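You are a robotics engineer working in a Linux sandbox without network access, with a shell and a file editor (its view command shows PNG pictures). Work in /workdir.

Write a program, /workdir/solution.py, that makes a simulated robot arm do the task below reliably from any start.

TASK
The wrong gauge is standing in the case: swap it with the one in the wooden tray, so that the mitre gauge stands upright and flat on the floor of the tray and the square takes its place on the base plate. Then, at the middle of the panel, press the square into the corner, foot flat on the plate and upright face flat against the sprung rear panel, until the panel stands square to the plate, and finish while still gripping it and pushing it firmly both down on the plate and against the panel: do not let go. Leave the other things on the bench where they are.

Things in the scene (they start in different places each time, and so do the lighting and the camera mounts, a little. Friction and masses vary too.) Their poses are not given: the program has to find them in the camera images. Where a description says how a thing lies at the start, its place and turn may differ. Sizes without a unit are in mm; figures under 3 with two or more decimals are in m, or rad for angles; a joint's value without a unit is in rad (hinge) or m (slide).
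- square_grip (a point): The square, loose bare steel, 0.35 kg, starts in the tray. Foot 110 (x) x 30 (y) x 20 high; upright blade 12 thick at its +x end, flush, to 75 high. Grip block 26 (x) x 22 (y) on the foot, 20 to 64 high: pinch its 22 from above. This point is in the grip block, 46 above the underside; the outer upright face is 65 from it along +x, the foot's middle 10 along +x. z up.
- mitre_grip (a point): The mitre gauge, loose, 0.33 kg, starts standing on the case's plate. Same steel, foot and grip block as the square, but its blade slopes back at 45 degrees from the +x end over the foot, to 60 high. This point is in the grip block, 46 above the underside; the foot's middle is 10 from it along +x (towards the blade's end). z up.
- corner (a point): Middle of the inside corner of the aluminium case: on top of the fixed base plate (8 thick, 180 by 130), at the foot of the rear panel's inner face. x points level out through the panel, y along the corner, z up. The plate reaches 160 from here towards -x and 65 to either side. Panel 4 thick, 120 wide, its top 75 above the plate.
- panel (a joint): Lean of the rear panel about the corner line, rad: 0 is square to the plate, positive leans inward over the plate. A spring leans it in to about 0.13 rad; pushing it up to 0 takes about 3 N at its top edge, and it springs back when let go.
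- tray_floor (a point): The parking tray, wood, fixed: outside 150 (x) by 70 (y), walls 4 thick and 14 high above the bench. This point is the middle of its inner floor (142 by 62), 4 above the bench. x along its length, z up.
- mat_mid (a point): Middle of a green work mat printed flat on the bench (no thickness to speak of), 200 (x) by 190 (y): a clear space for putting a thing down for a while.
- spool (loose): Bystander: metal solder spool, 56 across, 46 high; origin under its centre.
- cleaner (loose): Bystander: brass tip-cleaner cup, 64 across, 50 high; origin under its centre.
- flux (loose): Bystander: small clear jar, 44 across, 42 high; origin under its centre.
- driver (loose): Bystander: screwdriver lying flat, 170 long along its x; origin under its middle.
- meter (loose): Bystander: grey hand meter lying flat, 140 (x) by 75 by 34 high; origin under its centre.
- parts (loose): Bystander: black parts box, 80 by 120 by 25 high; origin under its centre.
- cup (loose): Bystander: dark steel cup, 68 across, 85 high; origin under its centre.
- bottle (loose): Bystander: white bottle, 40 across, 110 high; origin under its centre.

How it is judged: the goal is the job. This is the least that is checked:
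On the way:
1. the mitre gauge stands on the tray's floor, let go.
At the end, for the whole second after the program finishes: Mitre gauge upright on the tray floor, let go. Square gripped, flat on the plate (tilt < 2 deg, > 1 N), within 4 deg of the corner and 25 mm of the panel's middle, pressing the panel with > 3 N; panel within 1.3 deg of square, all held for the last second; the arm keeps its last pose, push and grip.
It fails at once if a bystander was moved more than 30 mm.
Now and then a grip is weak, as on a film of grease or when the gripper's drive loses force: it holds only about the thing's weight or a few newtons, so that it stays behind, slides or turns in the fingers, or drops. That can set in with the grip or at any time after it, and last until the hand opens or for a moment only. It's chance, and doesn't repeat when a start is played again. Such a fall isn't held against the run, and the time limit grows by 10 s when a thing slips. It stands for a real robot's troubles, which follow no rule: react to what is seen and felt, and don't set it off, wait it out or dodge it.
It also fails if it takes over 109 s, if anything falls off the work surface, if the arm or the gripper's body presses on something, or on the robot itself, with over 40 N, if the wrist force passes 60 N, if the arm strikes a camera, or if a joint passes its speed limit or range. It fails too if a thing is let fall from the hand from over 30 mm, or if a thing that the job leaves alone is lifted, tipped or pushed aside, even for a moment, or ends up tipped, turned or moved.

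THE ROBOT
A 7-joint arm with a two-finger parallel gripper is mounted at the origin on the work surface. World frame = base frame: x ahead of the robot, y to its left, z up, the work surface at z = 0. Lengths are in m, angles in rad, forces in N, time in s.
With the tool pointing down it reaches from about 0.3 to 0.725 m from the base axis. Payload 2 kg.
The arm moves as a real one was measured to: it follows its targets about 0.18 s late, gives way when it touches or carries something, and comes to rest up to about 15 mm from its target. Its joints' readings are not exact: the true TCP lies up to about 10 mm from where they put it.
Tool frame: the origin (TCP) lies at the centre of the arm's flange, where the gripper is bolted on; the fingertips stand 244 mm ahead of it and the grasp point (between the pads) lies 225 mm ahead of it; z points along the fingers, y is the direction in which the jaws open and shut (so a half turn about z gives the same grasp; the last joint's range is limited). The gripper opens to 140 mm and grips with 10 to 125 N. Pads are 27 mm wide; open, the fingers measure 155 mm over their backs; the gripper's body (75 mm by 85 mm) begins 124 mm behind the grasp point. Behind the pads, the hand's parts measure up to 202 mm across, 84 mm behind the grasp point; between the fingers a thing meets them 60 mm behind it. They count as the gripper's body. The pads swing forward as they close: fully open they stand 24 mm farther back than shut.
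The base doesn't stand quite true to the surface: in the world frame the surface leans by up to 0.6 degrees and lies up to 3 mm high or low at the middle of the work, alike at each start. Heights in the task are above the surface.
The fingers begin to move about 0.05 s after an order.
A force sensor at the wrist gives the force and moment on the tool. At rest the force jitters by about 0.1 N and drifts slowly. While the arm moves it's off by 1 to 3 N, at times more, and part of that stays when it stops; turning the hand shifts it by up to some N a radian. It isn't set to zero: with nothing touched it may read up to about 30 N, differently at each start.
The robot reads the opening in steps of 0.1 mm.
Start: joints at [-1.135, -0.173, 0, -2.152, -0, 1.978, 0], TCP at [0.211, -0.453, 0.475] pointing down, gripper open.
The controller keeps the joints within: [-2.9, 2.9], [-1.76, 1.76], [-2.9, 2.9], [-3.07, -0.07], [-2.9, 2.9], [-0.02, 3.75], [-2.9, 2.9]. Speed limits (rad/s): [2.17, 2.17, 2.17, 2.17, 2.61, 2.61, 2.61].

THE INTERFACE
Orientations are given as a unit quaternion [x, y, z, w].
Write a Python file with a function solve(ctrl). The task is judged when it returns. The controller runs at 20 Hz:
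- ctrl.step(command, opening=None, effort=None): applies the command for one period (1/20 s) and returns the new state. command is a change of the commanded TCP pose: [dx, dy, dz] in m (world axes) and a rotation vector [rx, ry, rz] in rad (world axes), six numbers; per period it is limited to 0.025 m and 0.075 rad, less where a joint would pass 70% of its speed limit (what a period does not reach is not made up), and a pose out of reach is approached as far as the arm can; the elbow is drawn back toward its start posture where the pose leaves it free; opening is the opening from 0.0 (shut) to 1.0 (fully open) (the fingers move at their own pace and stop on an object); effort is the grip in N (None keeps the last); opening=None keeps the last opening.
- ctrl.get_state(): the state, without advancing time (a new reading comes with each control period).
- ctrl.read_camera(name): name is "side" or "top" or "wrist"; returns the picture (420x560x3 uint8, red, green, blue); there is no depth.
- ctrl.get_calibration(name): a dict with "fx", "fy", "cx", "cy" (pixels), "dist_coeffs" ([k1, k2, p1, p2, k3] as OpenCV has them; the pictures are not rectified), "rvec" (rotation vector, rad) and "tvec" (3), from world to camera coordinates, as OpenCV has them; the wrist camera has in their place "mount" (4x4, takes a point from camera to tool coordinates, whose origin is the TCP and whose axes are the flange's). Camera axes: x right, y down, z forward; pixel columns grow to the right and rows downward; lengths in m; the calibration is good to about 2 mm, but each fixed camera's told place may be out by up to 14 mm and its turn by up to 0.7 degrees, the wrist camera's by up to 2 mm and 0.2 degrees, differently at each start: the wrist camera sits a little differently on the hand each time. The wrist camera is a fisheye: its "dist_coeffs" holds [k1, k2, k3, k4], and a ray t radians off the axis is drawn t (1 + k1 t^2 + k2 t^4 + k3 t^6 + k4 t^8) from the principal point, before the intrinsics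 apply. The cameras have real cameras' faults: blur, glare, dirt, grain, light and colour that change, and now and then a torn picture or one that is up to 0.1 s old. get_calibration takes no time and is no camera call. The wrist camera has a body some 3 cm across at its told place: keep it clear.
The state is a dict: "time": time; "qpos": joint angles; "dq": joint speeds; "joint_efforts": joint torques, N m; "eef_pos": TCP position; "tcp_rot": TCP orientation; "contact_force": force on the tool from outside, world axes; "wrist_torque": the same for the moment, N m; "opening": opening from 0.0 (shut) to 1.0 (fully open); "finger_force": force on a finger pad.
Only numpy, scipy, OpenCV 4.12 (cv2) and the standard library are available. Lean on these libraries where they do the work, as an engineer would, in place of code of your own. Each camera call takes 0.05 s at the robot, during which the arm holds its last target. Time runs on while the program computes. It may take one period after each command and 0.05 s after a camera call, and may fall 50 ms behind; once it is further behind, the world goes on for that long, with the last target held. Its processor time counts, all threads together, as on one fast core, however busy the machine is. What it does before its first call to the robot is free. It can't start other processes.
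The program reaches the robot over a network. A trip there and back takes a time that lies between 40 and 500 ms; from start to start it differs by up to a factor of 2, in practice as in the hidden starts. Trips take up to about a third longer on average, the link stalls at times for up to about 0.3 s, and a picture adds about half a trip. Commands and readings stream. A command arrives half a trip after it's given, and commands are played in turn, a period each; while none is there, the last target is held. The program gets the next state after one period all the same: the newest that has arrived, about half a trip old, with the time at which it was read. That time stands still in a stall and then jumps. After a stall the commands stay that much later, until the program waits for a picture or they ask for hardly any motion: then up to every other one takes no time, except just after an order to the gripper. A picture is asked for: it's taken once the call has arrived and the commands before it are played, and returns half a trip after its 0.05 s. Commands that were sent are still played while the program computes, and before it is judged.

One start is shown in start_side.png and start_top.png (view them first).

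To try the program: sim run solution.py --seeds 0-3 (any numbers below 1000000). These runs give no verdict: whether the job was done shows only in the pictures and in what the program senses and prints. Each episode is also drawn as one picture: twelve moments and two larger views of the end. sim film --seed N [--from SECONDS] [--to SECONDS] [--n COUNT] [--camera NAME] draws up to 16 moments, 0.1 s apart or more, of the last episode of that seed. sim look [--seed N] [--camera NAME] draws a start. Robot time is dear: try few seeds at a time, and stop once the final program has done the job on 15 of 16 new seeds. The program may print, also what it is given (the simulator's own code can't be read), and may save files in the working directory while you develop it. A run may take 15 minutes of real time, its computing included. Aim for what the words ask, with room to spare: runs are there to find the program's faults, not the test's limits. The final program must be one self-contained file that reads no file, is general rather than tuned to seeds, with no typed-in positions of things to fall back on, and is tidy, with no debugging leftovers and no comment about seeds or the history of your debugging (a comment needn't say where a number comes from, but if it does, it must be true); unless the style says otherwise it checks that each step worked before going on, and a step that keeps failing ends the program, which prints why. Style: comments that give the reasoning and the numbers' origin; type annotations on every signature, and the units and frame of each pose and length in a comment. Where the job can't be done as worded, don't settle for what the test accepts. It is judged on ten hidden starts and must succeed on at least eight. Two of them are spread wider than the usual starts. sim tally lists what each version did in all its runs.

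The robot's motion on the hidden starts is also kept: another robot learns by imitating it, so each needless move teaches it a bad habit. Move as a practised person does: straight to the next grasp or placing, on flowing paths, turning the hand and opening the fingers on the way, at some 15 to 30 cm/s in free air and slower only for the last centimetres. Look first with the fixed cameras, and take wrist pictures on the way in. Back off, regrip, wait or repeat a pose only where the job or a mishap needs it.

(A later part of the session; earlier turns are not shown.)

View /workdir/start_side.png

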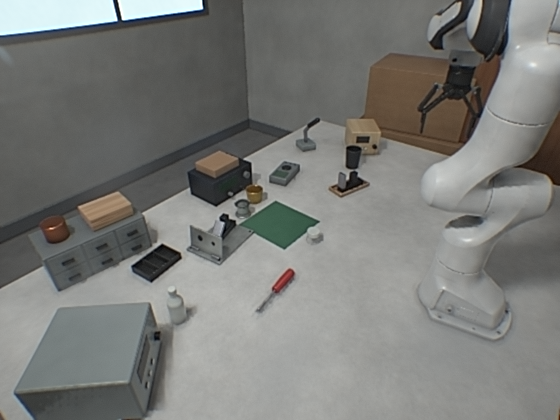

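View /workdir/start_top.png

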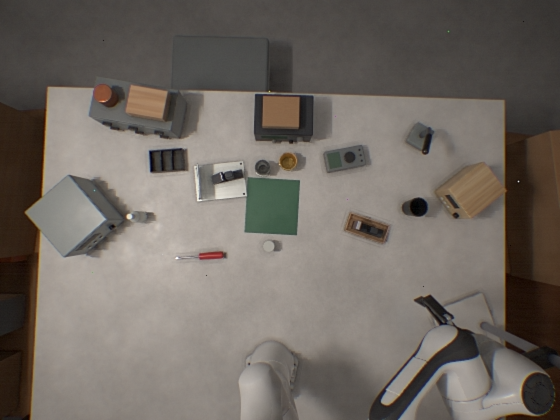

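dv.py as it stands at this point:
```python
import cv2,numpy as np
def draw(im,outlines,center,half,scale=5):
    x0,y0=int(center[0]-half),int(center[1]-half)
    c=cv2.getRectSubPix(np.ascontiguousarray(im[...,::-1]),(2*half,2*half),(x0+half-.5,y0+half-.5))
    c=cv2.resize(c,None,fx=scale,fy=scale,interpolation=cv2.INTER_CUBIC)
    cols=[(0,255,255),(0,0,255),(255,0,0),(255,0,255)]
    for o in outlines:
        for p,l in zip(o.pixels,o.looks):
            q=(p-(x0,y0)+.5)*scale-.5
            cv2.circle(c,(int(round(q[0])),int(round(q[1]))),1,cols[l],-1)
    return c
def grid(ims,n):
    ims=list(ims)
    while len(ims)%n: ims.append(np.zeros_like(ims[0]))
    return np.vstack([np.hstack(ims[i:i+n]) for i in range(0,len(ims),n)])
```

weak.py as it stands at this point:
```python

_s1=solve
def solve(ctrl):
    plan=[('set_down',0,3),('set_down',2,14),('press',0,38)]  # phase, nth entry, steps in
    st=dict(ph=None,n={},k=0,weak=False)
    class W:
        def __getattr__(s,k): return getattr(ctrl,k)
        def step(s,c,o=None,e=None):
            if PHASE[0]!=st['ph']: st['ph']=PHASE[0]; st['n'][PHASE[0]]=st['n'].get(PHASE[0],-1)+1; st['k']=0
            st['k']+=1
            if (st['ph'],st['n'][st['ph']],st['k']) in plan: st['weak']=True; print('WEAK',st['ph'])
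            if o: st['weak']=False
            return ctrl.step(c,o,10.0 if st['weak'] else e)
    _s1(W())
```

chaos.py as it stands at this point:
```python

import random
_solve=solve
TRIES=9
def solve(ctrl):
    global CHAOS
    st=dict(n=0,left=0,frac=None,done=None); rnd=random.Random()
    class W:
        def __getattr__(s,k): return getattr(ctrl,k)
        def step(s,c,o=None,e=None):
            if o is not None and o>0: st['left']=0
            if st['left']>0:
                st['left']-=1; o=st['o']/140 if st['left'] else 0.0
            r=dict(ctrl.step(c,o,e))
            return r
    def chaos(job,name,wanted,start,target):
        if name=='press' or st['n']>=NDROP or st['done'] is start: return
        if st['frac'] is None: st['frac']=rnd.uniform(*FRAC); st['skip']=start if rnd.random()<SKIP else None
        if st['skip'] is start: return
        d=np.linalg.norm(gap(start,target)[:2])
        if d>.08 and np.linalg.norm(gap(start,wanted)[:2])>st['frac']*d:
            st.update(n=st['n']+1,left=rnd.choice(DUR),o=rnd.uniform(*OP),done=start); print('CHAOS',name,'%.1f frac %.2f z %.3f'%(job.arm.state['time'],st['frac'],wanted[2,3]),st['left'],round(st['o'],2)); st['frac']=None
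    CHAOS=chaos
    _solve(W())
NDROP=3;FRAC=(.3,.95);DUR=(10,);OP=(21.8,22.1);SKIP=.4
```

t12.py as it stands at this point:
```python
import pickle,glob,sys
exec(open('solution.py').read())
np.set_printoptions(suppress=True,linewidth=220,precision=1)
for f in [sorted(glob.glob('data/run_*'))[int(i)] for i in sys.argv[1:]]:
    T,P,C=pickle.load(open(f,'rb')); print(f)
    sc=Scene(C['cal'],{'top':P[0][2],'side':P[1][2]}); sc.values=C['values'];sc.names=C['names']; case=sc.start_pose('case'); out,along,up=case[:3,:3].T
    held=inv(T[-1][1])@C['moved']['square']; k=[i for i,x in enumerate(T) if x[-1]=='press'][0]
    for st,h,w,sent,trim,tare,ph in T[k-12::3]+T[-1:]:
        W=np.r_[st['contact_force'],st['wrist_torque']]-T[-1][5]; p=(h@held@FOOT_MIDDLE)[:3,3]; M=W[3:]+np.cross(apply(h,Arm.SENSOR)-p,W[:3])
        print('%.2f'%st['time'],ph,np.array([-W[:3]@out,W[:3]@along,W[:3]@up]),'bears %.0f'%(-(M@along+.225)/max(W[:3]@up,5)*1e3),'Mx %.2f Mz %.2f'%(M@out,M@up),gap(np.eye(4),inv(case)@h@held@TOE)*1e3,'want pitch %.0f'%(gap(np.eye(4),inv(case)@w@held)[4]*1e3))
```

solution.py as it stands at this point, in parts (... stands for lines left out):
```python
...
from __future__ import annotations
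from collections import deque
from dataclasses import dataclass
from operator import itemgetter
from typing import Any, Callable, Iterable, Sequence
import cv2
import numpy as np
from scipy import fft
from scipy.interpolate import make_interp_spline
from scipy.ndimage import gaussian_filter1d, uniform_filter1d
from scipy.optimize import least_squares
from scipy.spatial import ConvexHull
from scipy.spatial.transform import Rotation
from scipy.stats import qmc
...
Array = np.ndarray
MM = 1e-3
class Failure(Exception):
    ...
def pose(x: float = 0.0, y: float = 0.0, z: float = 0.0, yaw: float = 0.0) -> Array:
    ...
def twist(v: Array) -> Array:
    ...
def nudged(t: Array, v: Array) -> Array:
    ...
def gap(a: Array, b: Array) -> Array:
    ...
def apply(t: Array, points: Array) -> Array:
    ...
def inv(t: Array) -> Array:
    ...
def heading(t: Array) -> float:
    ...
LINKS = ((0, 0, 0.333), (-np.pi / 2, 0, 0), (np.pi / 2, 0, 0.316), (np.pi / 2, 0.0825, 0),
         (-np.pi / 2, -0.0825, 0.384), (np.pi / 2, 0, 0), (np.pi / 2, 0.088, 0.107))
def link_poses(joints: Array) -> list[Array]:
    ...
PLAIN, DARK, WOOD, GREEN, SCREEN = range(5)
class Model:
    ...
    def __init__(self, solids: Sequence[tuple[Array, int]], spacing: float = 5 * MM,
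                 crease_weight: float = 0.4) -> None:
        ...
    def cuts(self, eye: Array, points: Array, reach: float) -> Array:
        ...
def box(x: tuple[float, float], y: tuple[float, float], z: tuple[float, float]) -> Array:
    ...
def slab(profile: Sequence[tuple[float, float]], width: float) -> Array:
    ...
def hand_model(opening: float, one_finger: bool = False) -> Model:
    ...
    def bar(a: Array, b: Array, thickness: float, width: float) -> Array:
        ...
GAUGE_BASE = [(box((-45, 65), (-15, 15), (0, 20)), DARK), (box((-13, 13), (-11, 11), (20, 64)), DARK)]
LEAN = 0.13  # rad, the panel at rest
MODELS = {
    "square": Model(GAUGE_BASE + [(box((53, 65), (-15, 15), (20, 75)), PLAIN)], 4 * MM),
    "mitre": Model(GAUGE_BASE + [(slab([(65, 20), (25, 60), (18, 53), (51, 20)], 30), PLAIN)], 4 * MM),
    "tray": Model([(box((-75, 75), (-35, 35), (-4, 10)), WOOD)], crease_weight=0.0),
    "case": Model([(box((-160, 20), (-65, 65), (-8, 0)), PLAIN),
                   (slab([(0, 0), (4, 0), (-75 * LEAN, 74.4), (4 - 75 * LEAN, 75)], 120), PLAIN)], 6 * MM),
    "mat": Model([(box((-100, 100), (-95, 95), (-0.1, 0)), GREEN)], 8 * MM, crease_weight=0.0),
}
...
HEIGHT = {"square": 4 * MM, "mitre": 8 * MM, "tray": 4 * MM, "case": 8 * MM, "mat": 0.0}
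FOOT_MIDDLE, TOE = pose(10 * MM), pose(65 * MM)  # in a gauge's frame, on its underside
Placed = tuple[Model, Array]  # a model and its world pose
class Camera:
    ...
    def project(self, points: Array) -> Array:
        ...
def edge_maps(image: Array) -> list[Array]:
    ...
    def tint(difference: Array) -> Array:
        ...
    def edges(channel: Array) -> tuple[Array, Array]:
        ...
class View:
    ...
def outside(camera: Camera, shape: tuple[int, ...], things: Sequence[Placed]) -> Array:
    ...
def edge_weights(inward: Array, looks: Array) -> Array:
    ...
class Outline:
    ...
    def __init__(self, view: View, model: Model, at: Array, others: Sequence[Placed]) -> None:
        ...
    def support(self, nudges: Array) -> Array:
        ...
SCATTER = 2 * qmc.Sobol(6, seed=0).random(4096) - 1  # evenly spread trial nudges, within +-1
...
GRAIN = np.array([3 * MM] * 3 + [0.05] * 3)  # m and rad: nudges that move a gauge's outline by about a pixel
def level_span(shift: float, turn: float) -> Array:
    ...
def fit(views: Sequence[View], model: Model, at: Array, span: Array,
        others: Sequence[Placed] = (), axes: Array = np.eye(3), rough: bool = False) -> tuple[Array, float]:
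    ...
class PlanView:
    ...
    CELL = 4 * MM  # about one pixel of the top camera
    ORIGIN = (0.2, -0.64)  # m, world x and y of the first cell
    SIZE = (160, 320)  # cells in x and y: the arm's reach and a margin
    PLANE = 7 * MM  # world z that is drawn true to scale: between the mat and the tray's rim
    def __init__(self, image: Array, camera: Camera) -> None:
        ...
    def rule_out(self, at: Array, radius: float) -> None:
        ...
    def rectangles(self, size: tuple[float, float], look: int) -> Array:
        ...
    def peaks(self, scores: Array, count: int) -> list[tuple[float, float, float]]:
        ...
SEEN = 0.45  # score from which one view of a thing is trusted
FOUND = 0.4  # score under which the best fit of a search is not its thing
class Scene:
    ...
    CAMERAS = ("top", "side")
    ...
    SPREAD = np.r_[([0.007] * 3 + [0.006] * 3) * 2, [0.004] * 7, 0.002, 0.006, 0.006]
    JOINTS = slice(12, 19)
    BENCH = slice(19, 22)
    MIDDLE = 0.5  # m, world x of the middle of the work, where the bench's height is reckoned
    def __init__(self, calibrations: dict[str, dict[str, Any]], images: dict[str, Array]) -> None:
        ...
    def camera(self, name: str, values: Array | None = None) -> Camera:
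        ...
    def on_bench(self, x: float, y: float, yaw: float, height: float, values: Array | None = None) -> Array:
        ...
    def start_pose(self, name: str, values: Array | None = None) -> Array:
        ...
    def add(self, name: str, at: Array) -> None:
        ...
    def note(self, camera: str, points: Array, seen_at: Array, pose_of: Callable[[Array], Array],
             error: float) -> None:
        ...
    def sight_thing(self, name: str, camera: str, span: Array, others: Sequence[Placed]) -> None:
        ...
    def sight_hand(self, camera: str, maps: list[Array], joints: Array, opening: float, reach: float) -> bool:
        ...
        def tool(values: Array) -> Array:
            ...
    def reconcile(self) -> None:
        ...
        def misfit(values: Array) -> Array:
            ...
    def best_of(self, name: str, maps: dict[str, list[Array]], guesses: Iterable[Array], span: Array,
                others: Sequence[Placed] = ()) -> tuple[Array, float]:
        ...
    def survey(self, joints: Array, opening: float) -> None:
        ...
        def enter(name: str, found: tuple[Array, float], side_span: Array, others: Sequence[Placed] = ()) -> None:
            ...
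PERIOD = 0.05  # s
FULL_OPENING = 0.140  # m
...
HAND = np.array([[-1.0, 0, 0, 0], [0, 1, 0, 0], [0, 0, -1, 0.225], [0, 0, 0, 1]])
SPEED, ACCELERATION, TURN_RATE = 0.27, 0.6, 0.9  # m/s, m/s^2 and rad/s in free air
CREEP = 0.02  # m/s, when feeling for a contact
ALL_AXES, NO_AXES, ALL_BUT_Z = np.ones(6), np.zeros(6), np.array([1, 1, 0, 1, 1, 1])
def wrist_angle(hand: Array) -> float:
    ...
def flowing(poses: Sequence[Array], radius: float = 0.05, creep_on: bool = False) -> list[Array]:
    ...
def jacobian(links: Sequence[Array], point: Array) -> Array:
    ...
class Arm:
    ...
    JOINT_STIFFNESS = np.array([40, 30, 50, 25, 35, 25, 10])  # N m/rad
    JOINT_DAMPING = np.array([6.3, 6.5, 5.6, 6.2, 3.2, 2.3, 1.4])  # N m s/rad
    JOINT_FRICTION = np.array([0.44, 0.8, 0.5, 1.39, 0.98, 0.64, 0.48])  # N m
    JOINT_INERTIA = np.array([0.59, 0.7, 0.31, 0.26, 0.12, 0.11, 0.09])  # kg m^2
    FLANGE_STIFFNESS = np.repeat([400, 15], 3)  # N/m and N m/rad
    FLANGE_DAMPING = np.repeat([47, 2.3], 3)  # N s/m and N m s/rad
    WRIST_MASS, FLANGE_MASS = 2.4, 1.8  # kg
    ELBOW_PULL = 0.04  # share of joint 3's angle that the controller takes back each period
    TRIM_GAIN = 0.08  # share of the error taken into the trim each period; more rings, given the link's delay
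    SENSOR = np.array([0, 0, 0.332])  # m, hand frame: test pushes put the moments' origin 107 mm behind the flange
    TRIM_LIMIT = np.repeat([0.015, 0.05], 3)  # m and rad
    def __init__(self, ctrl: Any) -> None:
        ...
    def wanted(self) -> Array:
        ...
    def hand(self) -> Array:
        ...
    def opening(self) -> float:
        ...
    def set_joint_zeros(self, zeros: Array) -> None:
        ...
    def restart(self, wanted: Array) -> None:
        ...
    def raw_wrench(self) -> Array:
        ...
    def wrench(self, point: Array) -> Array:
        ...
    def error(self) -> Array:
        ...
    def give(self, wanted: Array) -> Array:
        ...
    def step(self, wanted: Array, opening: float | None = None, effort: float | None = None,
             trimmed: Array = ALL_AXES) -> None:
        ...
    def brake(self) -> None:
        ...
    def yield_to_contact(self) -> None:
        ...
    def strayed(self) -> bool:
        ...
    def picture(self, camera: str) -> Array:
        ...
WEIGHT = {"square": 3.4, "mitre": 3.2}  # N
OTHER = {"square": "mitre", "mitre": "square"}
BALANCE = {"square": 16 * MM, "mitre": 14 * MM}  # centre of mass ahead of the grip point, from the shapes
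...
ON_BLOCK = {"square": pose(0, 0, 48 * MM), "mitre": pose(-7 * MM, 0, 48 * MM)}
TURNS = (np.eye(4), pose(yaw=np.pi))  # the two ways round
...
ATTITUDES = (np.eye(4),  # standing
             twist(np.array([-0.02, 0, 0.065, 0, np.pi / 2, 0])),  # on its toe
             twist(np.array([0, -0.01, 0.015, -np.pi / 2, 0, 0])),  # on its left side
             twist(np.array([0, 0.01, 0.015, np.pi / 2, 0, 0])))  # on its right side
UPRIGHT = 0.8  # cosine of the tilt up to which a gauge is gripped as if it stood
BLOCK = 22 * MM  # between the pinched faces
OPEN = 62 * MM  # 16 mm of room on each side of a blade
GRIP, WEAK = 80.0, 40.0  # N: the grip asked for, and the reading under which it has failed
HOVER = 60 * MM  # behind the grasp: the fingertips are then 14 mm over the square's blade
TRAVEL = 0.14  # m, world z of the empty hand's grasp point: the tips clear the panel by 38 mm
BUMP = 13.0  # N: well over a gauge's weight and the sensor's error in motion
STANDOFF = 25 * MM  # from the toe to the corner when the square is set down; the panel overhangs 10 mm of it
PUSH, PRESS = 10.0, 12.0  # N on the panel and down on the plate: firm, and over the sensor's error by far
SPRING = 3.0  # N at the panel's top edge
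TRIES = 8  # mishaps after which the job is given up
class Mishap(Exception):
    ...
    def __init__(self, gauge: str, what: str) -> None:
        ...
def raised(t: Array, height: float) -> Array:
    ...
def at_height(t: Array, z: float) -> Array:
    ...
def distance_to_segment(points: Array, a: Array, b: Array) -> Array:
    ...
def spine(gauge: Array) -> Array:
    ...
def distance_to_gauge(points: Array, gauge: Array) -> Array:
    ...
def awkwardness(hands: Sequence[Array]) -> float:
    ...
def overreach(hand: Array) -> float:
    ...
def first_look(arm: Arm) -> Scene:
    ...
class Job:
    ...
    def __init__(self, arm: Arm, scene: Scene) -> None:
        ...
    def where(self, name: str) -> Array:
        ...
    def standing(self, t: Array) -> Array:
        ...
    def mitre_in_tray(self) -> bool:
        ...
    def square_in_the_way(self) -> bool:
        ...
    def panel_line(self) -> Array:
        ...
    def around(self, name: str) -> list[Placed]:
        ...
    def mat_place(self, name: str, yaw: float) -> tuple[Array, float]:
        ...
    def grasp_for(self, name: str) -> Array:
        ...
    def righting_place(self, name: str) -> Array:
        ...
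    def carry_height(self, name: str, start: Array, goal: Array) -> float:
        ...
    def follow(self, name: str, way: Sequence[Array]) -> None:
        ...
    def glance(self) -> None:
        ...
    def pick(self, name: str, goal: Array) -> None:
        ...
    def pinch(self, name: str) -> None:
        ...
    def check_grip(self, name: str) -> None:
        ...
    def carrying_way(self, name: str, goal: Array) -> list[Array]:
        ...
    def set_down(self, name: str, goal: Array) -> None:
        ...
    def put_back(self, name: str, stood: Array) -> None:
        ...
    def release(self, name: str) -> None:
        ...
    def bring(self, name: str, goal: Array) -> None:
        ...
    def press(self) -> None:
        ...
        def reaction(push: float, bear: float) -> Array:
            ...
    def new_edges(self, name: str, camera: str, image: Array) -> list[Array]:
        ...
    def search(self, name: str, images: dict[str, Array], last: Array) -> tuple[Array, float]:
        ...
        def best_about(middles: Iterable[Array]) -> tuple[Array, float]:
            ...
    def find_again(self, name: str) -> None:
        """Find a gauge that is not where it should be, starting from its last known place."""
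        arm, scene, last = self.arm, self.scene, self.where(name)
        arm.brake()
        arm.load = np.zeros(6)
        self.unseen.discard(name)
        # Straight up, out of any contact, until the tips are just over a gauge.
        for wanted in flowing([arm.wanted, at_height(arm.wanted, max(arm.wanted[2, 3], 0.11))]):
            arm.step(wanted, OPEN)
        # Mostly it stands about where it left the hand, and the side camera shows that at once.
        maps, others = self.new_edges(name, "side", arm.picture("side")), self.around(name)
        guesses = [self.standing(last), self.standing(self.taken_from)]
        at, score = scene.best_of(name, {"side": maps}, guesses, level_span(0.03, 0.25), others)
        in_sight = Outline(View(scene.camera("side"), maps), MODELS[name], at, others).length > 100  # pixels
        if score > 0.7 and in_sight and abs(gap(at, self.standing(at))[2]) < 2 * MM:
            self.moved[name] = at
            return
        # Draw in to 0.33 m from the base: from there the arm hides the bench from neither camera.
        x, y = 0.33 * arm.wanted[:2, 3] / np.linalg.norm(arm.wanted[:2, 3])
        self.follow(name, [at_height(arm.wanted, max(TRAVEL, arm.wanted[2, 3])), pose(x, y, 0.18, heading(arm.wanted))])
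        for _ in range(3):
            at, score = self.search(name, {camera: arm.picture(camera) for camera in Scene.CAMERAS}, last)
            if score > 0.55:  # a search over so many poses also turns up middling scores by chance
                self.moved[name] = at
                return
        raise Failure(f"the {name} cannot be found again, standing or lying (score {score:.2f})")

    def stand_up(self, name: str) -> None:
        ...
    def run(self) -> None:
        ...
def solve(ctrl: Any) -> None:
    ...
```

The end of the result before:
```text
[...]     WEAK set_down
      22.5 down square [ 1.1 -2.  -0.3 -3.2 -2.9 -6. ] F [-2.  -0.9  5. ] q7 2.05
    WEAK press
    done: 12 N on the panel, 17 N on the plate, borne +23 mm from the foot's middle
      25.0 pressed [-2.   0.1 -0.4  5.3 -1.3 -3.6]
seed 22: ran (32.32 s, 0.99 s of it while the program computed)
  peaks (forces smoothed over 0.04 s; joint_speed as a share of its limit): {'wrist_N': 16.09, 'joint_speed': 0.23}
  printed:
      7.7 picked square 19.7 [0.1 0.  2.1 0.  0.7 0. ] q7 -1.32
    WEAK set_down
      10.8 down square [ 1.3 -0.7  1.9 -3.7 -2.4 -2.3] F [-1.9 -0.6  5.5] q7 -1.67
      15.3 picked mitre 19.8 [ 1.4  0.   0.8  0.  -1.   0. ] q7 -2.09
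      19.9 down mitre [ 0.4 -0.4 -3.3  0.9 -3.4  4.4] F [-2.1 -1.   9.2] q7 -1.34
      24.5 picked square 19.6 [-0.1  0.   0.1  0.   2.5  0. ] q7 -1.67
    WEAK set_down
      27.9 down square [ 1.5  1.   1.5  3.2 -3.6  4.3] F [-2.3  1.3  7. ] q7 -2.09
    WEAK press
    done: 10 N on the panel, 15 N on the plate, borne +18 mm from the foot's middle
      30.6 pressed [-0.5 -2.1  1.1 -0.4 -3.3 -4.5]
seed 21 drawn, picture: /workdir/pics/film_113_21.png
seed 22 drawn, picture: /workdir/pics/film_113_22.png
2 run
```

```bash
cd /workdir && python - <<'EOF'
s=open('weak.py').read()
s=s.replace("return ctrl.step(c,o,10.0 if st['weak'] else e)","r=dict(ctrl.step(c,o,e))\n            if st['weak']: r['finger_force']=10.\n            return r").replace("('set_down',2,14)","('set_down',2,15)")
open('weak.py','w').write(s)
EOF
cat solution.py wrap.py weak.py > ex7.py; sim run ex7.py --seeds 24
```

```text
seed 24: ran (58.65 s, 3.74 s of it while the program computed)
  peaks (forces smoothed over 0.04 s; joint_speed as a share of its limit): {'wrist_N': 16.39, 'joint_speed': 0.45}
  printed:
      6.6 picked square 19.4 [-1.3  0.   1.4  0.  -2.6  0. ] q7 -0.80
    WEAK set_down
    at 8.4 s, square: the grip went weak, so it was put back
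      11.7 down square [ 1.6  2.3  1.2  2.2 -2.9  2.9] F [-2.5  0.6  7.7] q7 -1.57
      15.9 picked mitre 19.6 [ 1.9  0.   2.1  0.  -2.4  0. ] q7 -1.78
    WEAK set_down
    at 18.9 s, mitre: the grip went weak, so it was put back
      quick 0.72
      search 0.74 [-0.0, -0.0, 1.0] [ 598.4 -211.6    9.1]
      28.1 picked mitre 19.6 [-0.6  0.   1.9  0.   9.7  0. ] q7 -1.76
      32.5 down mitre [-1.1 -3.  -2.  -3.3 -4.2  6.8] F [-2.5 -2.2  6.3] q7 -0.83
      37.0 picked square 19.3 [ 2.   0.   0.4  0.  -2.4  0. ] q7 -1.56
      40.3 down square [ 1.2  2.3  1.1  5.2 -3.5  0.6] F [-1.9  1.1  8. ] q7 -1.89
    WEAK press
    at 43.3 s, square: gives way in the fingers
      quick 0.75
      search 0.79 [-0.0, -0.0, 1.0] [ 614.1 -186.6    9.1]
      52.6 picked square 19.6 [-2.4  0.   1.9  0.  13.5  0. ] q7 -1.85
      54.4 down square [ 1.1  2.6 -0.1  3.3 -4.9 -4.9] F [-2.3  0.2  5.1] q7 -1.83
    done: 12 N on the panel, 15 N on the plate, borne +22 mm from the foot's middle
      57.1 pressed [ 1.4 -1.2 -0.3  0.  -6.4  5.4]
seed 24 drawn, picture: /workdir/pics/film_114_24.png
1 run
```

```bash
cd /workdir && cat > t13.py <<'EOF'
import pickle,glob,time,sys
exec(open('solution.py').read()); from dv import *
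np.set_printoptions(suppress=True,linewidth=220,precision=1)
class C0:
    def __init__(s,st): s.st=st
    def get_state(s): return s.st
ims=[]
for f in sorted(glob.glob('data/run_*'))[-9:]:
    T,P,C=pickle.load(open(f,'rb'))
    done=set()
    for name,last,moved,tf,n in C['searches']:
        k=n-3
        if P[k][0]!='side' or P[k-1][0]=='top' : continue
        sc=Scene({c:C['cal'][c] for c in Scene.CAMERAS},{'top':P[0][2],'side':P[1][2]}); sc.values=C['values'].copy();sc.names=C['names']; sc.plan=PlanView(P[0][2],sc.camera('top'))
        j=Job(Arm(C0(P[n-1][1])),sc); j.arm.joint_zeros=sc.values[12:19]; j.moved=moved; j.taken_from=tf
        tr,s=j.search(name,{'top':P[n-2][2],'side':P[n-1][2]},last)
        j.arm.state=P[k][1]
        maps,others=j.new_edges(name,'side',P[k][2]),j.around(name)
        at,score=sc.best_of(name,{'side':maps},[j.standing(last),j.standing(tf)],level_span(.03,.25),others)
        o=Outline(View(sc.camera('side'),maps),MODELS[name],at,others)
        print(f[-10:],name,'quick %.2f len %d'%(score,o.length),'vs search',gap(np.eye(4),inv(tr)@at)[[0,1,5]]*1e3,'last vs search',gap(np.eye(4),inv(tr)@j.standing(last))[[0,1,5]]*1e3,round(s,2),round(tr[2,2],1))
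EOF
OMP_NUM_THREADS=1 python t13.py
```

```text
607190.pkl mitre quick 0.42 len 100 vs search [  0.6  23.3 -78.9] last vs search [-0.7 -0.7 -8.3] 0.85 1.0
555674.pkl square quick 0.32 len 169 vs search [ 65.    7.5 -14. ] last vs search [ 65.1  -5.4 -34.3] 0.86 -0.0
555674.pkl square quick 0.39 len 166 vs search [  64.9   -4.6 2192.5] last vs search [  64.9    1.1 2172.1] 0.91 0.0
490326.pkl mitre quick 0.53 len 137 vs search [17.   5.4 17.6] last vs search [  49.3   -8.7 -128.5] 0.83 1.0
751404.pkl mitre quick 0.59 len 101 vs search [ 1.1  2.6 51.5] last vs search [-0.9 -0.3  0.7] 0.82 1.0
751404.pkl mitre quick 0.62 len 103 vs search [ 2.1  2.  20.1] last vs search [ 0.8 -0.1 -3.6] 0.86 1.0
985185.pkl mitre quick 0.67 len 169 vs search [-0.  -0.2 -1.6] last vs search [ 1.8 -1.8 43.5] 0.63 1.0
935921.pkl mitre quick 0.73 len 98 vs search [-1.5 -1.7 42.2] last vs search [ -0.9  -0.8 -28.1] 0.74 1.0
935921.pkl square quick 0.75 len 78 vs search [ 0.1  0.9 58.9] last vs search [-2.3 -1.6  1.1] 0.79 1.0
```

```bash
cd /workdir && python - <<'EOF'
s=open('solution.py').read()
def sub(a,b):
    global s
    assert s.count(a)==1,(s.count(a),a); s=s.replace(a,b)
sub('''length > 100  # pixels
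        if score > 0.7 and in_sight and abs(gap(at, self.standing(at))[2]) < 2 * MM:
''','''length > 60  # pixels
        expected = any(np.linalg.norm(gap(guess, at)[:3]) < 6 * MM for guess in guesses)  # then less proof will do
        if in_sight and score > (0.55 if expected else 0.7) and abs(gap(at, self.standing(at))[2]) < 2 * MM:
''')
open('solution.py','w').write(s)
EOF
awk 'length>120{print FNR": "length}' solution.py; sed -n '1,/^WEIGHT = /p' solution.py | sed -n '1,30p;375,790p'; python - <<'EOF'
import ast
t=ast.parse(open('/workdir/solution.py').read())
names={n.id for n in ast.walk(t) if isinstance(n,ast.Name) and isinstance(n.ctx,ast.Load)}|{n.attr for n in ast.walk(t) if isinstance(n,ast.Attribute) and isinstance(n.ctx,ast.Load)}
for n in ast.walk(t):
    if isinstance(n,ast.FunctionDef):
        if n.returns is None or any(a.annotation is None and a.arg!='self' for a in n.args.args): print('unannot',n.name)
        if n.name not in names: print('unused',n.name)
    if isinstance(n,ast.Name) and isinstance(n.ctx,ast.Store) and n.id not in names: print('unused var',n.id)
    if isinstance(n,ast.alias) and (n.asname or n.name) not in names: print('import',n.name)
EOF
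```

```text
"""Swap the mitre gauge in the case for the square in the tray, and press the square into the corner.

The square goes to the mat, the mitre to the tray, and the square to the corner. Things are found
by fitting their outlines to the two fixed cameras, which are tied to the arm by the hand's own
outline. The wrist camera is not used: on many starts its picture is too dark to show anything.
Heights and the corner itself are found by touch.

Units are m, rad, N and s unless a comment says mm. A pose is a 4x4 matrix that takes points from
a thing's own frame to the world, or to the frame that its comment names.
"""
from __future__ import annotations

from collections import deque
from dataclasses import dataclass
from operator import itemgetter
from typing import Any, Callable, Iterable, Sequence

import cv2
import numpy as np
from scipy import fft
from scipy.interpolate import make_interp_spline
from scipy.ndimage import gaussian_filter1d, uniform_filter1d
from scipy.optimize import least_squares
from scipy.spatial import ConvexHull
from scipy.spatial.transform import Rotation
from scipy.stats import qmc

cv2.setNumThreads(1)  # all threads' time is charged, so more of them gain nothing

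Array = np.ndarray
            np.add.at(kernel, (row, column), weights @ (1, 1j) * length)
            scores.append(fft.ifft2(spectrum * fft.fft2(kernel).conj()).real)
        return np.array(scores) / np.float32(length.sum())

    def peaks(self, scores: Array, count: int) -> list[tuple[float, float, float]]:
        """World x, y (m) and turn (rad) at the highest peaks of a score map."""
        turns = np.argmax(scores, axis=0) * np.pi / len(scores)
        scores = scores.max(axis=0) * self.open
        cells = np.argwhere((scores == cv2.dilate(scores, np.ones((7, 7), np.uint8))) & (scores > 0))
        cells = cells[np.argsort(-scores[tuple(cells.T)])[:count]]
        return [(*self.places[row, column], turns[row, column]) for row, column in cells]


# ------------------------------------------------------------------------------ scene
SEEN = 0.45  # score from which one view of a thing is trusted
FOUND = 0.4  # score under which the best fit of a search is not its thing


class Scene:
    """Where things are, with the errors of the cameras, the joint readings and the bench.

    As told, cameras and arm disagree by up to 3 cm. So every sighting of a thing or of the
    hand is kept as a few pixels, and one least-squares fit reconciles them all."""
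    CAMERAS = ("top", "side")
    # Spread (m, rad) of the unknowns, about half of the bounds that the task states: each
    # camera's place and turn, the joints' zeros, the bench's height and its two slopes.
    SPREAD = np.r_[([0.007] * 3 + [0.006] * 3) * 2, [0.004] * 7, 0.002, 0.006, 0.006]
    JOINTS = slice(12, 19)
    BENCH = slice(19, 22)
    MIDDLE = 0.5  # m, world x of the middle of the work, where the bench's height is reckoned

    def __init__(self, calibrations: dict[str, dict[str, Any]], images: dict[str, Array]) -> None:
        """Takes each fixed camera's calibration and its picture of the start."""
        self.told = {name: Camera(c, inv(twist(np.r_[c["tvec"], c["rvec"]]))) for name, c in calibrations.items()}
        self.values = np.zeros(len(self.SPREAD))  # the errors, then world x, y and yaw of each thing
        self.names: list[str] = []
        self.sightings: list[Callable[[Array], Array]] = []  # each gives its misfit in standard errors
        self.first_images = images
        self.first_maps = {camera: edge_maps(image) for camera, image in images.items()}
        self.plan = PlanView(images["top"], self.camera("top"))

    def camera(self, name: str, values: Array | None = None) -> Camera:
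        """A camera with its pose corrected."""
        values = self.values if values is None else values
        first = 6 * self.CAMERAS.index(name)
        return Camera(self.told[name].lens, nudged(self.told[name].at, values[first:first + 6]))

    def on_bench(self, x: float, y: float, yaw: float, height: float, values: Array | None = None) -> Array:
        """World pose (m, rad) that stands square on the leaning bench, height above it."""
        level, slope_x, slope_y = (self.values if values is None else values)[self.BENCH]
        z = level + slope_x * (x - self.MIDDLE) + slope_y * y + height
        return nudged(pose(x, y, z, yaw), np.array([0, 0, 0, slope_y, -slope_x, 0]))

    def start_pose(self, name: str, values: Array | None = None) -> Array:
        """World pose of a thing as it stood at the start."""
        values = self.values if values is None else values
        first = len(self.SPREAD) + 3 * self.names.index(name)
        return self.on_bench(*values[first:first + 3], HEIGHT[name], values)

    def add(self, name: str, at: Array) -> None:
        """Take a thing into the fit, starting from this world pose."""
        self.names.append(name)
        self.values = np.r_[self.values, at[:2, 3], heading(at)]

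    def note(self, camera: str, points: Array, seen_at: Array, pose_of: Callable[[Array], Array],
             error: float) -> None:
        """Keep the pixels (good to error) of a body's points (m, own frame), seen at the world pose seen_at."""
        pixels = self.camera(camera).project(apply(seen_at, points))
        self.sightings.append(lambda values: (
            self.camera(camera, values).project(apply(pose_of(values), points)) - pixels).ravel() / error)

    def sight_thing(self, name: str, camera: str, span: Array, others: Sequence[Placed]) -> None:
        """Look for a thing within span (m and rad, world axes) of its place in one first picture, and note it."""
        view, model = View(self.camera(camera), self.first_maps[camera]), MODELS[name]
        at, score = fit([view], model, self.start_pose(name), span, others)
        length = Outline(view, model, at, others).length
        if score > SEEN:
            middle, half = model.corners.mean(axis=0), np.ptp(model.corners, axis=0) / 3
            points = middle + half * np.array([(1, 1, 0), (1, -1, 0), (-1, 1, 0), (-1, -1, 0)])
            # Half a pixel for a clear outline of 150 pixels; more for a short or faint one.
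            error = 0.5 * np.sqrt(max(1.0, 150 / length)) / min(1.0, score) ** 2
            self.note(camera, points, at, lambda values: self.start_pose(name, values), error)

    def sight_hand(self, camera: str, maps: list[Array], joints: Array, opening: float, reach: float) -> bool:
        """Look for the hand (joint readings in rad, opening in m) within reach (m) of its place, and note it."""
        one_finger = camera == "top"  # from above, the arm in its start posture hides all the rest
        view, model = View(self.camera(camera), maps), hand_model(opening, one_finger)

        def tool(values: Array) -> Array:
            """World pose of the tool frame."""
            return link_poses(joints + values[self.JOINTS])[-1]

        middle = model.points.mean(axis=0)
        sight = apply(tool(self.values), middle) - view.camera.at[:3, 3]
        axes = Rotation.align_vectors(sight[None], [[0, 0, 1]])[0].as_matrix()  # depth cannot be seen
        at, score = fit([view], model, tool(self.values), np.array([reach, reach, 0, 0, 0, 0]), axes=axes)
        at, score = fit([view], model, at, np.array([3 * MM, 3 * MM, 0, 0, 0, 0.015]), axes=axes)
        if score > SEEN:
            self.note(camera, middle[None], at, tool, 0.5)
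        return score > SEEN

    def reconcile(self) -> None:
        """Fit all unknowns to all sightings; a stray sighting gets little say."""
        # The things' own places are free: their spread of 1 m or rad only keeps the fit regular.
        spread = np.r_[self.SPREAD, np.ones(3 * len(self.names))]
        expected = np.r_[0 * self.SPREAD, self.values[len(self.SPREAD):]]

        def misfit(values: Array) -> Array:
            """All sightings' misfits, in standard errors."""
            return np.concatenate([sighting(values) for sighting in self.sightings])

        # The errors are small enough for one linearisation a call.
        now = misfit(self.values)
        slopes = np.array([misfit(self.values + 1e-6 * unit) - now for unit in np.eye(len(spread))]).T / 1e-6
        slopes = np.vstack([slopes, np.diag(1 / spread)])
        now = np.r_[now, (self.values - expected) / spread]
        self.values = self.values + least_squares(
            lambda change: now + slopes @ change, np.linalg.lstsq(slopes, -now)[0], lambda change: slopes.copy(),
            loss="soft_l1", f_scale=2.0, x_scale=spread.clip(max=0.01), max_nfev=15).x

    def best_of(self, name: str, maps: dict[str, list[Array]], guesses: Iterable[Array], span: Array,
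                others: Sequence[Placed] = ()) -> tuple[Array, float]:
        """Fit a thing within span (m and rad) of each guessed world pose; returns the best pose and its score."""
        views, model = [View(self.camera(camera), maps[camera]) for camera in maps], MODELS[name]
        rough = sorted((fit(views, model, guess, span, others, rough=True) for guess in guesses), key=itemgetter(1))
        fine = (fit(views, model, at, np.minimum(span, 1.5 * GRAIN), others) for at, _ in rough[-2:])
        return max(fine, key=itemgetter(1))

    def survey(self, joints: Array, opening: float) -> None:
        """Find everything in the first pictures (joint readings in rad, opening in m), or fail."""
        maps, near = self.first_maps, level_span(6 * MM, 0.05)

        def enter(name: str, found: tuple[Array, float], side_span: Array, others: Sequence[Placed] = ()) -> None:
            """Take in a search's world pose and score, and note what each camera sees there."""
            if found[1] < FOUND:
                raise Failure(f"the {name} is not to be seen (score {found[1]:.2f})")
            self.add(name, found[0])
            self.sight_thing(name, "top", near, others)
            self.sight_thing(name, "side", side_span, others)

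        # The mat, the tray and the hand stand out by colour, and bring the cameras into agreement.
        for camera in self.CAMERAS:
            self.sight_hand(camera, maps[camera], joints, opening, 0.04)
        for name, size, look in (("mat", (0.2, 0.19), GREEN), ("tray", (0.15, 0.07), WOOD)):
            places = self.plan.peaks(self.plan.rectangles(size, look), 3)
            guesses = [self.on_bench(*place, HEIGHT[name]) for place in places]
            found = self.best_of(name, {"top": maps["top"]}, guesses, level_span(8 * MM, 0.08))
            enter(name, found, level_span(0.06, 0.04))
        self.reconcile()

        # Grey on grey, the case needs both pictures and the gauge on it to tell it from other oblongs.
        top, side = (PlanView(self.first_images[camera], self.camera(camera)) for camera in self.CAMERAS)
        self.plan = top
        for name in ("mat", "tray"):
            top.rule_out(self.start_pose(name), 0.1)
        plates = top.rectangles((0.18, 0.13), PLAIN) + 0.7 * side.rectangles((0.18, 0.13), PLAIN)
        plates += 0.7 * cv2.dilate(top.rectangles((0.11, 0.03), DARK).max(axis=0), np.ones((21, 21), np.uint8))
        guesses = [self.on_bench(x, y, yaw + flip, HEIGHT["case"]) @ pose(70 * MM)  # from plate's middle to corner
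                   for x, y, yaw in top.peaks(plates, 5) for flip in (0, np.pi)]
        enter("case", self.best_of("case", maps, guesses, level_span(15 * MM, 0.1)), near)

        tray, case = self.start_pose("tray"), self.start_pose("case")
        guesses = [tray @ pose(yaw=flip) @ inv(FOOT_MIDDLE) for flip in (0, np.pi)]
        enter("square", self.best_of("square", maps, guesses, level_span(16 * MM, 0.3)), near)
        # The mitre looks much the same either way round, so it must show clearly that it faces away from the panel.
        panel, found = [(MODELS["case"], case)], []
        for flip in (0, np.pi):
            guesses = [case @ pose(-90 * MM, yaw=flip + yaw) @ inv(FOOT_MIDDLE) for yaw in np.linspace(-0.5, 0.5, 5)]
            found.append(self.best_of("mitre", maps, guesses, level_span(40 * MM, 0.14), panel))
        enter("mitre", found[found[1][1] > found[0][1] + 0.08], near, panel)
        self.reconcile()


# -------------------------------------------------------------------------------- arm
PERIOD = 0.05  # s
FULL_OPENING = 0.140  # m
# The hand frame, in the tool frame: at the grasp point, z up the fingers, y along the jaws.
HAND = np.array([[-1.0, 0, 0, 0], [0, 1, 0, 0], [0, 0, -1, 0.225], [0, 0, 0, 1]])
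SPEED, ACCELERATION, TURN_RATE = 0.27, 0.6, 0.9  # m/s, m/s^2 and rad/s in free air
CREEP = 0.02  # m/s, when feeling for a contact
ALL_AXES, NO_AXES, ALL_BUT_Z = np.ones(6), np.zeros(6), np.array([1, 1, 0, 1, 1, 1])


def wrist_angle(hand: Array) -> float:
    """About where the last joint stands (rad) when the hand, pointing down, has this world pose."""
    return float((np.arctan2(hand[1, 3], hand[0, 3]) - heading(hand)) % (2 * np.pi) - np.pi)


def flowing(poses: Sequence[Array], radius: float = 0.05, creep_on: bool = False) -> list[Array]:
    """Hand poses, one a period, along legs between world poses, the corners rounded over radius (m).

    The move ends at rest, or with creep_on runs along the whole last leg at creeping speed."""
    corners = np.array([np.r_[p[:3, 3], Rotation.from_matrix(p[:3, :3]).as_euler("ZYX")] for p in poses])
    # The heading is reckoned from the last joint's angle, so that no turn leads through that joint's stop.
    corners[:, 3] = np.arctan2(corners[:, 1], corners[:, 0]) - [wrist_angle(p) + np.pi for p in poses]
    legs = np.diff(corners, axis=0)
    lengths = np.linalg.norm(legs[:, :3], axis=1) + 1e-9
    share = np.linspace(0, 1, 20)[:, None]
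    line = [corners[:1]]
    for i in range(1, len(legs)):
        before = legs[i - 1] * min(radius / lengths[i - 1], 1.0 if i == 1 else 0.5)
        after = legs[i] * min(radius / lengths[i], 1.0 if i == len(legs) - 1 else 0.5)
        line.append(corners[i] - (1 - share) ** 2 * before + share ** 2 * after)
    line = np.vstack(line + [corners[-1:]])
    # Turns count as length, so that one speed limit covers all. A tilt swings the whole wrist, 0.4 m up the hand.
    steps = np.diff(line, axis=0)
    shifts = np.linalg.norm(steps[:, :3], axis=1) + 0.4 * np.linalg.norm(steps[:, 4:], axis=1)
    run = np.r_[0, np.cumsum(np.maximum(shifts, np.abs(steps[:, 3]) * SPEED / TURN_RATE) + 1e-6)]
    grid, cell = np.linspace(0, run[-1], 200, retstep=True)
    line = make_interp_spline(run, line, k=1)(grid)
    direction = gaussian_filter1d(np.gradient(line[:, :3], cell, axis=0), 3, axis=0)
    bend = np.linalg.norm(np.gradient(direction, cell, axis=0), axis=1)
    limit = np.minimum(SPEED, np.sqrt(1.5 * ACCELERATION / (bend + 1e-9)))
    limit[0] = limit[-1] = 0
    if creep_on:
        # Ease into the creep, so that meeting something a little early is still gentle.
        limit = np.minimum(limit, CREEP + 4 * (run[-1] - lengths[-1] - grid).clip(min=0))
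    speed = np.sqrt(np.min(limit ** 2 + 2 * ACCELERATION * np.abs(grid[:, None] - grid), axis=1))
    clock = np.r_[0, np.cumsum(2 * cell / (speed[1:] + speed[:-1]))]
    ticks = np.arange(-2, clock[-1] / PERIOD + 3) * PERIOD
    path = make_interp_spline(clock, line, k=1)(ticks.clip(0, clock[-1]))
    path = uniform_filter1d(path, 5, axis=0, mode="nearest")[1:]  # takes the jerk out
    return [twist(row) for row in np.c_[path[:, :3], Rotation.from_euler("ZYX", path[:, 3:]).as_rotvec()]]


def jacobian(links: Sequence[Array], point: Array) -> Array:
    """World velocity of a point (m, world) and spin of the last given link, per joint speed."""
    frames = np.array(links)
    out = np.zeros((6, 7))
    out[:, :len(links)] = np.c_[np.cross(frames[:, :3, 2], point - frames[:, :3, 3]), frames[:, :3, 2]].T
    return out


class Arm:
    """Leads the hand along wanted poses, making up for the arm's lag, friction and give.

    The fingertips yield some 4 mm a newton, and the readings come too late for stiff feedback.
    So the command is offset by what a spring-and-damper model says the arm will yield, and a
    slow trim takes out the rest. The model's numbers were fitted to logged moves."""
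    JOINT_STIFFNESS = np.array([40, 30, 50, 25, 35, 25, 10])  # N m/rad
    JOINT_DAMPING = np.array([6.3, 6.5, 5.6, 6.2, 3.2, 2.3, 1.4])  # N m s/rad
    JOINT_FRICTION = np.array([0.44, 0.8, 0.5, 1.39, 0.98, 0.64, 0.48])  # N m
    JOINT_INERTIA = np.array([0.59, 0.7, 0.31, 0.26, 0.12, 0.11, 0.09])  # kg m^2
    FLANGE_STIFFNESS = np.repeat([400, 15], 3)  # N/m and N m/rad
    FLANGE_DAMPING = np.repeat([47, 2.3], 3)  # N s/m and N m s/rad
    WRIST_MASS, FLANGE_MASS = 2.4, 1.8  # kg
    ELBOW_PULL = 0.04  # share of joint 3's angle that the controller takes back each period
    TRIM_GAIN = 0.08  # share of the error taken into the trim each period; more rings, given the link's delay
    SENSOR = np.array([0, 0, 0.332])  # m, hand frame: test pushes put the moments' origin 107 mm behind the flange
    TRIM_LIMIT = np.repeat([0.015, 0.05], 3)  # m and rad

    def __init__(self, ctrl: Any) -> None:
        self.ctrl = ctrl
        self.state = ctrl.get_state()
        self.joint_zeros = np.zeros(7)  # rad, what the readings lack
        self.posture = self.state["qpos"].copy()  # rad, the joints at the wanted pose
        self.rates = np.zeros(7)  # rad/s, of the posture
        self.sent = self.hand()  # world pose of the hand frame, as commanded so far
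        self.recent = deque([self.sent] * 10, maxlen=10)  # wanted poses; a reading answers to one of these
        self.trim = np.zeros(6)  # m and rad, world axes
        self.load = np.zeros(6)  # N and N m expected on the hand at the grasp point, world axes
        self.tare = np.zeros(6)  # N and N m, world axes: what the sensor reads with nothing touched
        self.wrenches = deque([self.raw_wrench()], maxlen=4)

    @property
    def wanted(self) -> Array:
        """The latest wanted world pose of the hand frame."""
        return self.recent[-1]

    def hand(self) -> Array:
        """World pose of the hand frame, by the newest reading."""
        return link_poses(self.state["qpos"] + self.joint_zeros)[-1] @ HAND

    def opening(self) -> float:
        """Gap between the pads, m."""
        return self.state["opening"] * FULL_OPENING

    def set_joint_zeros(self, zeros: Array) -> None:
        """Take better joint zeros (rad) into use without moving."""
        before, self.joint_zeros = self.hand(), zeros.copy()
        change = gap(before, self.hand())
        self.sent = nudged(self.sent, change)
        self.restart(nudged(self.wanted, change))

    def restart(self, wanted: Array) -> None:
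        """Go on from rest at this world pose, as if it had been wanted all along."""
        self.recent.extend([wanted] * self.recent.maxlen)
        self.rates = np.zeros(7)

    def raw_wrench(self) -> Array:
        """Force (N) and moment (N m) at the sensor as read, world axes."""
        return np.r_[self.state["contact_force"], self.state["wrist_torque"]]

    def wrench(self, point: Array) -> Array:
        """Force (N) and moment (N m) about a world point (m), beyond the tare, lightly smoothed; world axes."""
        force, moment = np.split(np.mean(list(self.wrenches)[-2:], axis=0) - self.tare, 2)
        return np.r_[force, moment + np.cross(apply(self.hand(), self.SENSOR) - point, force)]

    def error(self) -> Array:
        """From the hand to where it is wanted: m and rad, world axes."""
        return gap(self.hand(), self.wanted)

    def give(self, wanted: Array) -> Array:
        """How far (m and rad, world axes) the hand would fall short on moving on to this world pose."""
        links = link_poses(self.posture)
        hand = links[-1] @ HAND
        at_hand, at_flange = jacobian(links, hand[:3, 3]), jacobian(links, links[-1][:3, 3])
        at_wrist = jacobian(links[:4], links[4][:3, 3])[:3]
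        inverse = np.linalg.pinv(at_hand, rcond=0.01)
        drift = -(np.eye(7) - inverse @ at_hand)[:, 2] * self.ELBOW_PULL * self.posture[2]
        rates = (inverse @ gap(self.wanted, wanted) + drift) / PERIOD
        self.posture += inverse @ gap(hand, wanted) + drift
        stiffness = np.diag(self.JOINT_STIFFNESS) + at_flange.T * self.FLANGE_STIFFNESS @ at_flange
        damping = np.diag(self.JOINT_DAMPING) + at_flange.T * self.FLANGE_DAMPING @ at_flange
        inertia = (np.diag(self.JOINT_INERTIA) + self.WRIST_MASS * at_wrist.T @ at_wrist
                   + self.FLANGE_MASS * at_flange[:3].T @ at_flange[:3])
        mean = (rates + self.rates) / 2
        torque = (inertia @ (rates - self.rates) / PERIOD + damping @ mean
                  + 0.95 * self.JOINT_FRICTION * np.tanh(mean / 0.01) - at_hand.T @ self.load)
        self.rates = rates
        return at_hand @ np.linalg.solve(stiffness, torque)

    def step(self, wanted: Array, opening: float | None = None, effort: float | None = None,
             trimmed: Array = ALL_AXES) -> None:
        """One period towards a world hand pose; opening in m, effort in N.

        trimmed: the world axes on which errors are corrected; one in contact must not be."""
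        # Speed and acceleration are known for the pose before the newest, so that one is sent.
        target = nudged(self.wanted, self.trim + self.give(wanted))
        flange = self.sent @ inv(HAND)
        command = gap(flange, target @ inv(HAND))
        # Stay inside the controller's limits, since what it cuts off is lost without notice.
        command /= max(1.0, np.linalg.norm(command[:3]) / 0.024, np.linalg.norm(command[3:]) / 0.065)
        self.sent = nudged(flange, command) @ HAND
        self.recent.append(wanted)
        last = self.state["time"]
        self.state = self.ctrl.step(command, None if opening is None else opening / FULL_OPENING, effort)
        if self.state["time"] > last:  # in a stall the same reading comes again
            self.wrenches.append(self.raw_wrench())
            # The delay varies, so only the distance from the recent stretch of path counts as error,
            # and less so at speed, where it says little about the error at rest.
            hand = self.hand()
            first, stretch = gap(hand, self.recent[0]), gap(self.recent[0], self.recent[-4])
            scaled = stretch * np.repeat([1, 0.1], 3)
            error = first + stretch * np.clip(-first @ scaled / (stretch @ scaled + 1e-12), 0, 1)
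            travel = np.linalg.norm(gap(self.recent[0], wanted) * np.repeat([1, 0.3], 3))
            self.trim += self.TRIM_GAIN / (1 + (travel / 0.03) ** 2) * trimmed * error
            self.trim = self.trim.clip(-self.TRIM_LIMIT, self.TRIM_LIMIT)

    def brake(self) -> None:
        """Come smoothly to rest from whatever move is under way."""
        motion = gap(self.recent[-2], self.wanted)
        periods = int(np.linalg.norm(motion[:3]) / PERIOD ** 2 / (2 * ACCELERATION)) + 1
        for share in np.linspace(1, 0, periods + 1)[1:]:
            self.step(nudged(self.wanted, share * motion), trimmed=NO_AXES)

    def yield_to_contact(self) -> None:
        """Stop pushing on: take the hand's present place as the wanted one."""
        wanted = self.wanted.copy()
        wanted[:3, 3] = self.hand()[:3, 3]
        self.restart(wanted)

    def strayed(self) -> bool:
        """Whether the resting hand is far from where it is wanted; if so, start afresh from where it is.

        That happens when the controller has cut commands short, at the end of the arm's reach."""
        if np.linalg.norm(self.error() * np.repeat([1, 0.3], 3)) < 0.03:
            return False
        self.sent, self.posture, self.trim = self.hand(), self.state["qpos"] + self.joint_zeros, np.zeros(6)
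        self.restart(self.sent)
        return True

    def picture(self, camera: str) -> Array:
        """A picture from a fixed camera; the readings have caught up by the time it arrives."""
        image = self.ctrl.read_camera(camera)
        self.state = self.ctrl.get_state()
        self.restart(self.wanted)
        return image


# -------------------------------------------------------------------------------- job
WEIGHT = {"square": 3.4, "mitre": 3.2}  # N
import annotations
unused var _
unused var _
unused var _
unused var _
unused var _
unused var _
unused var _
```

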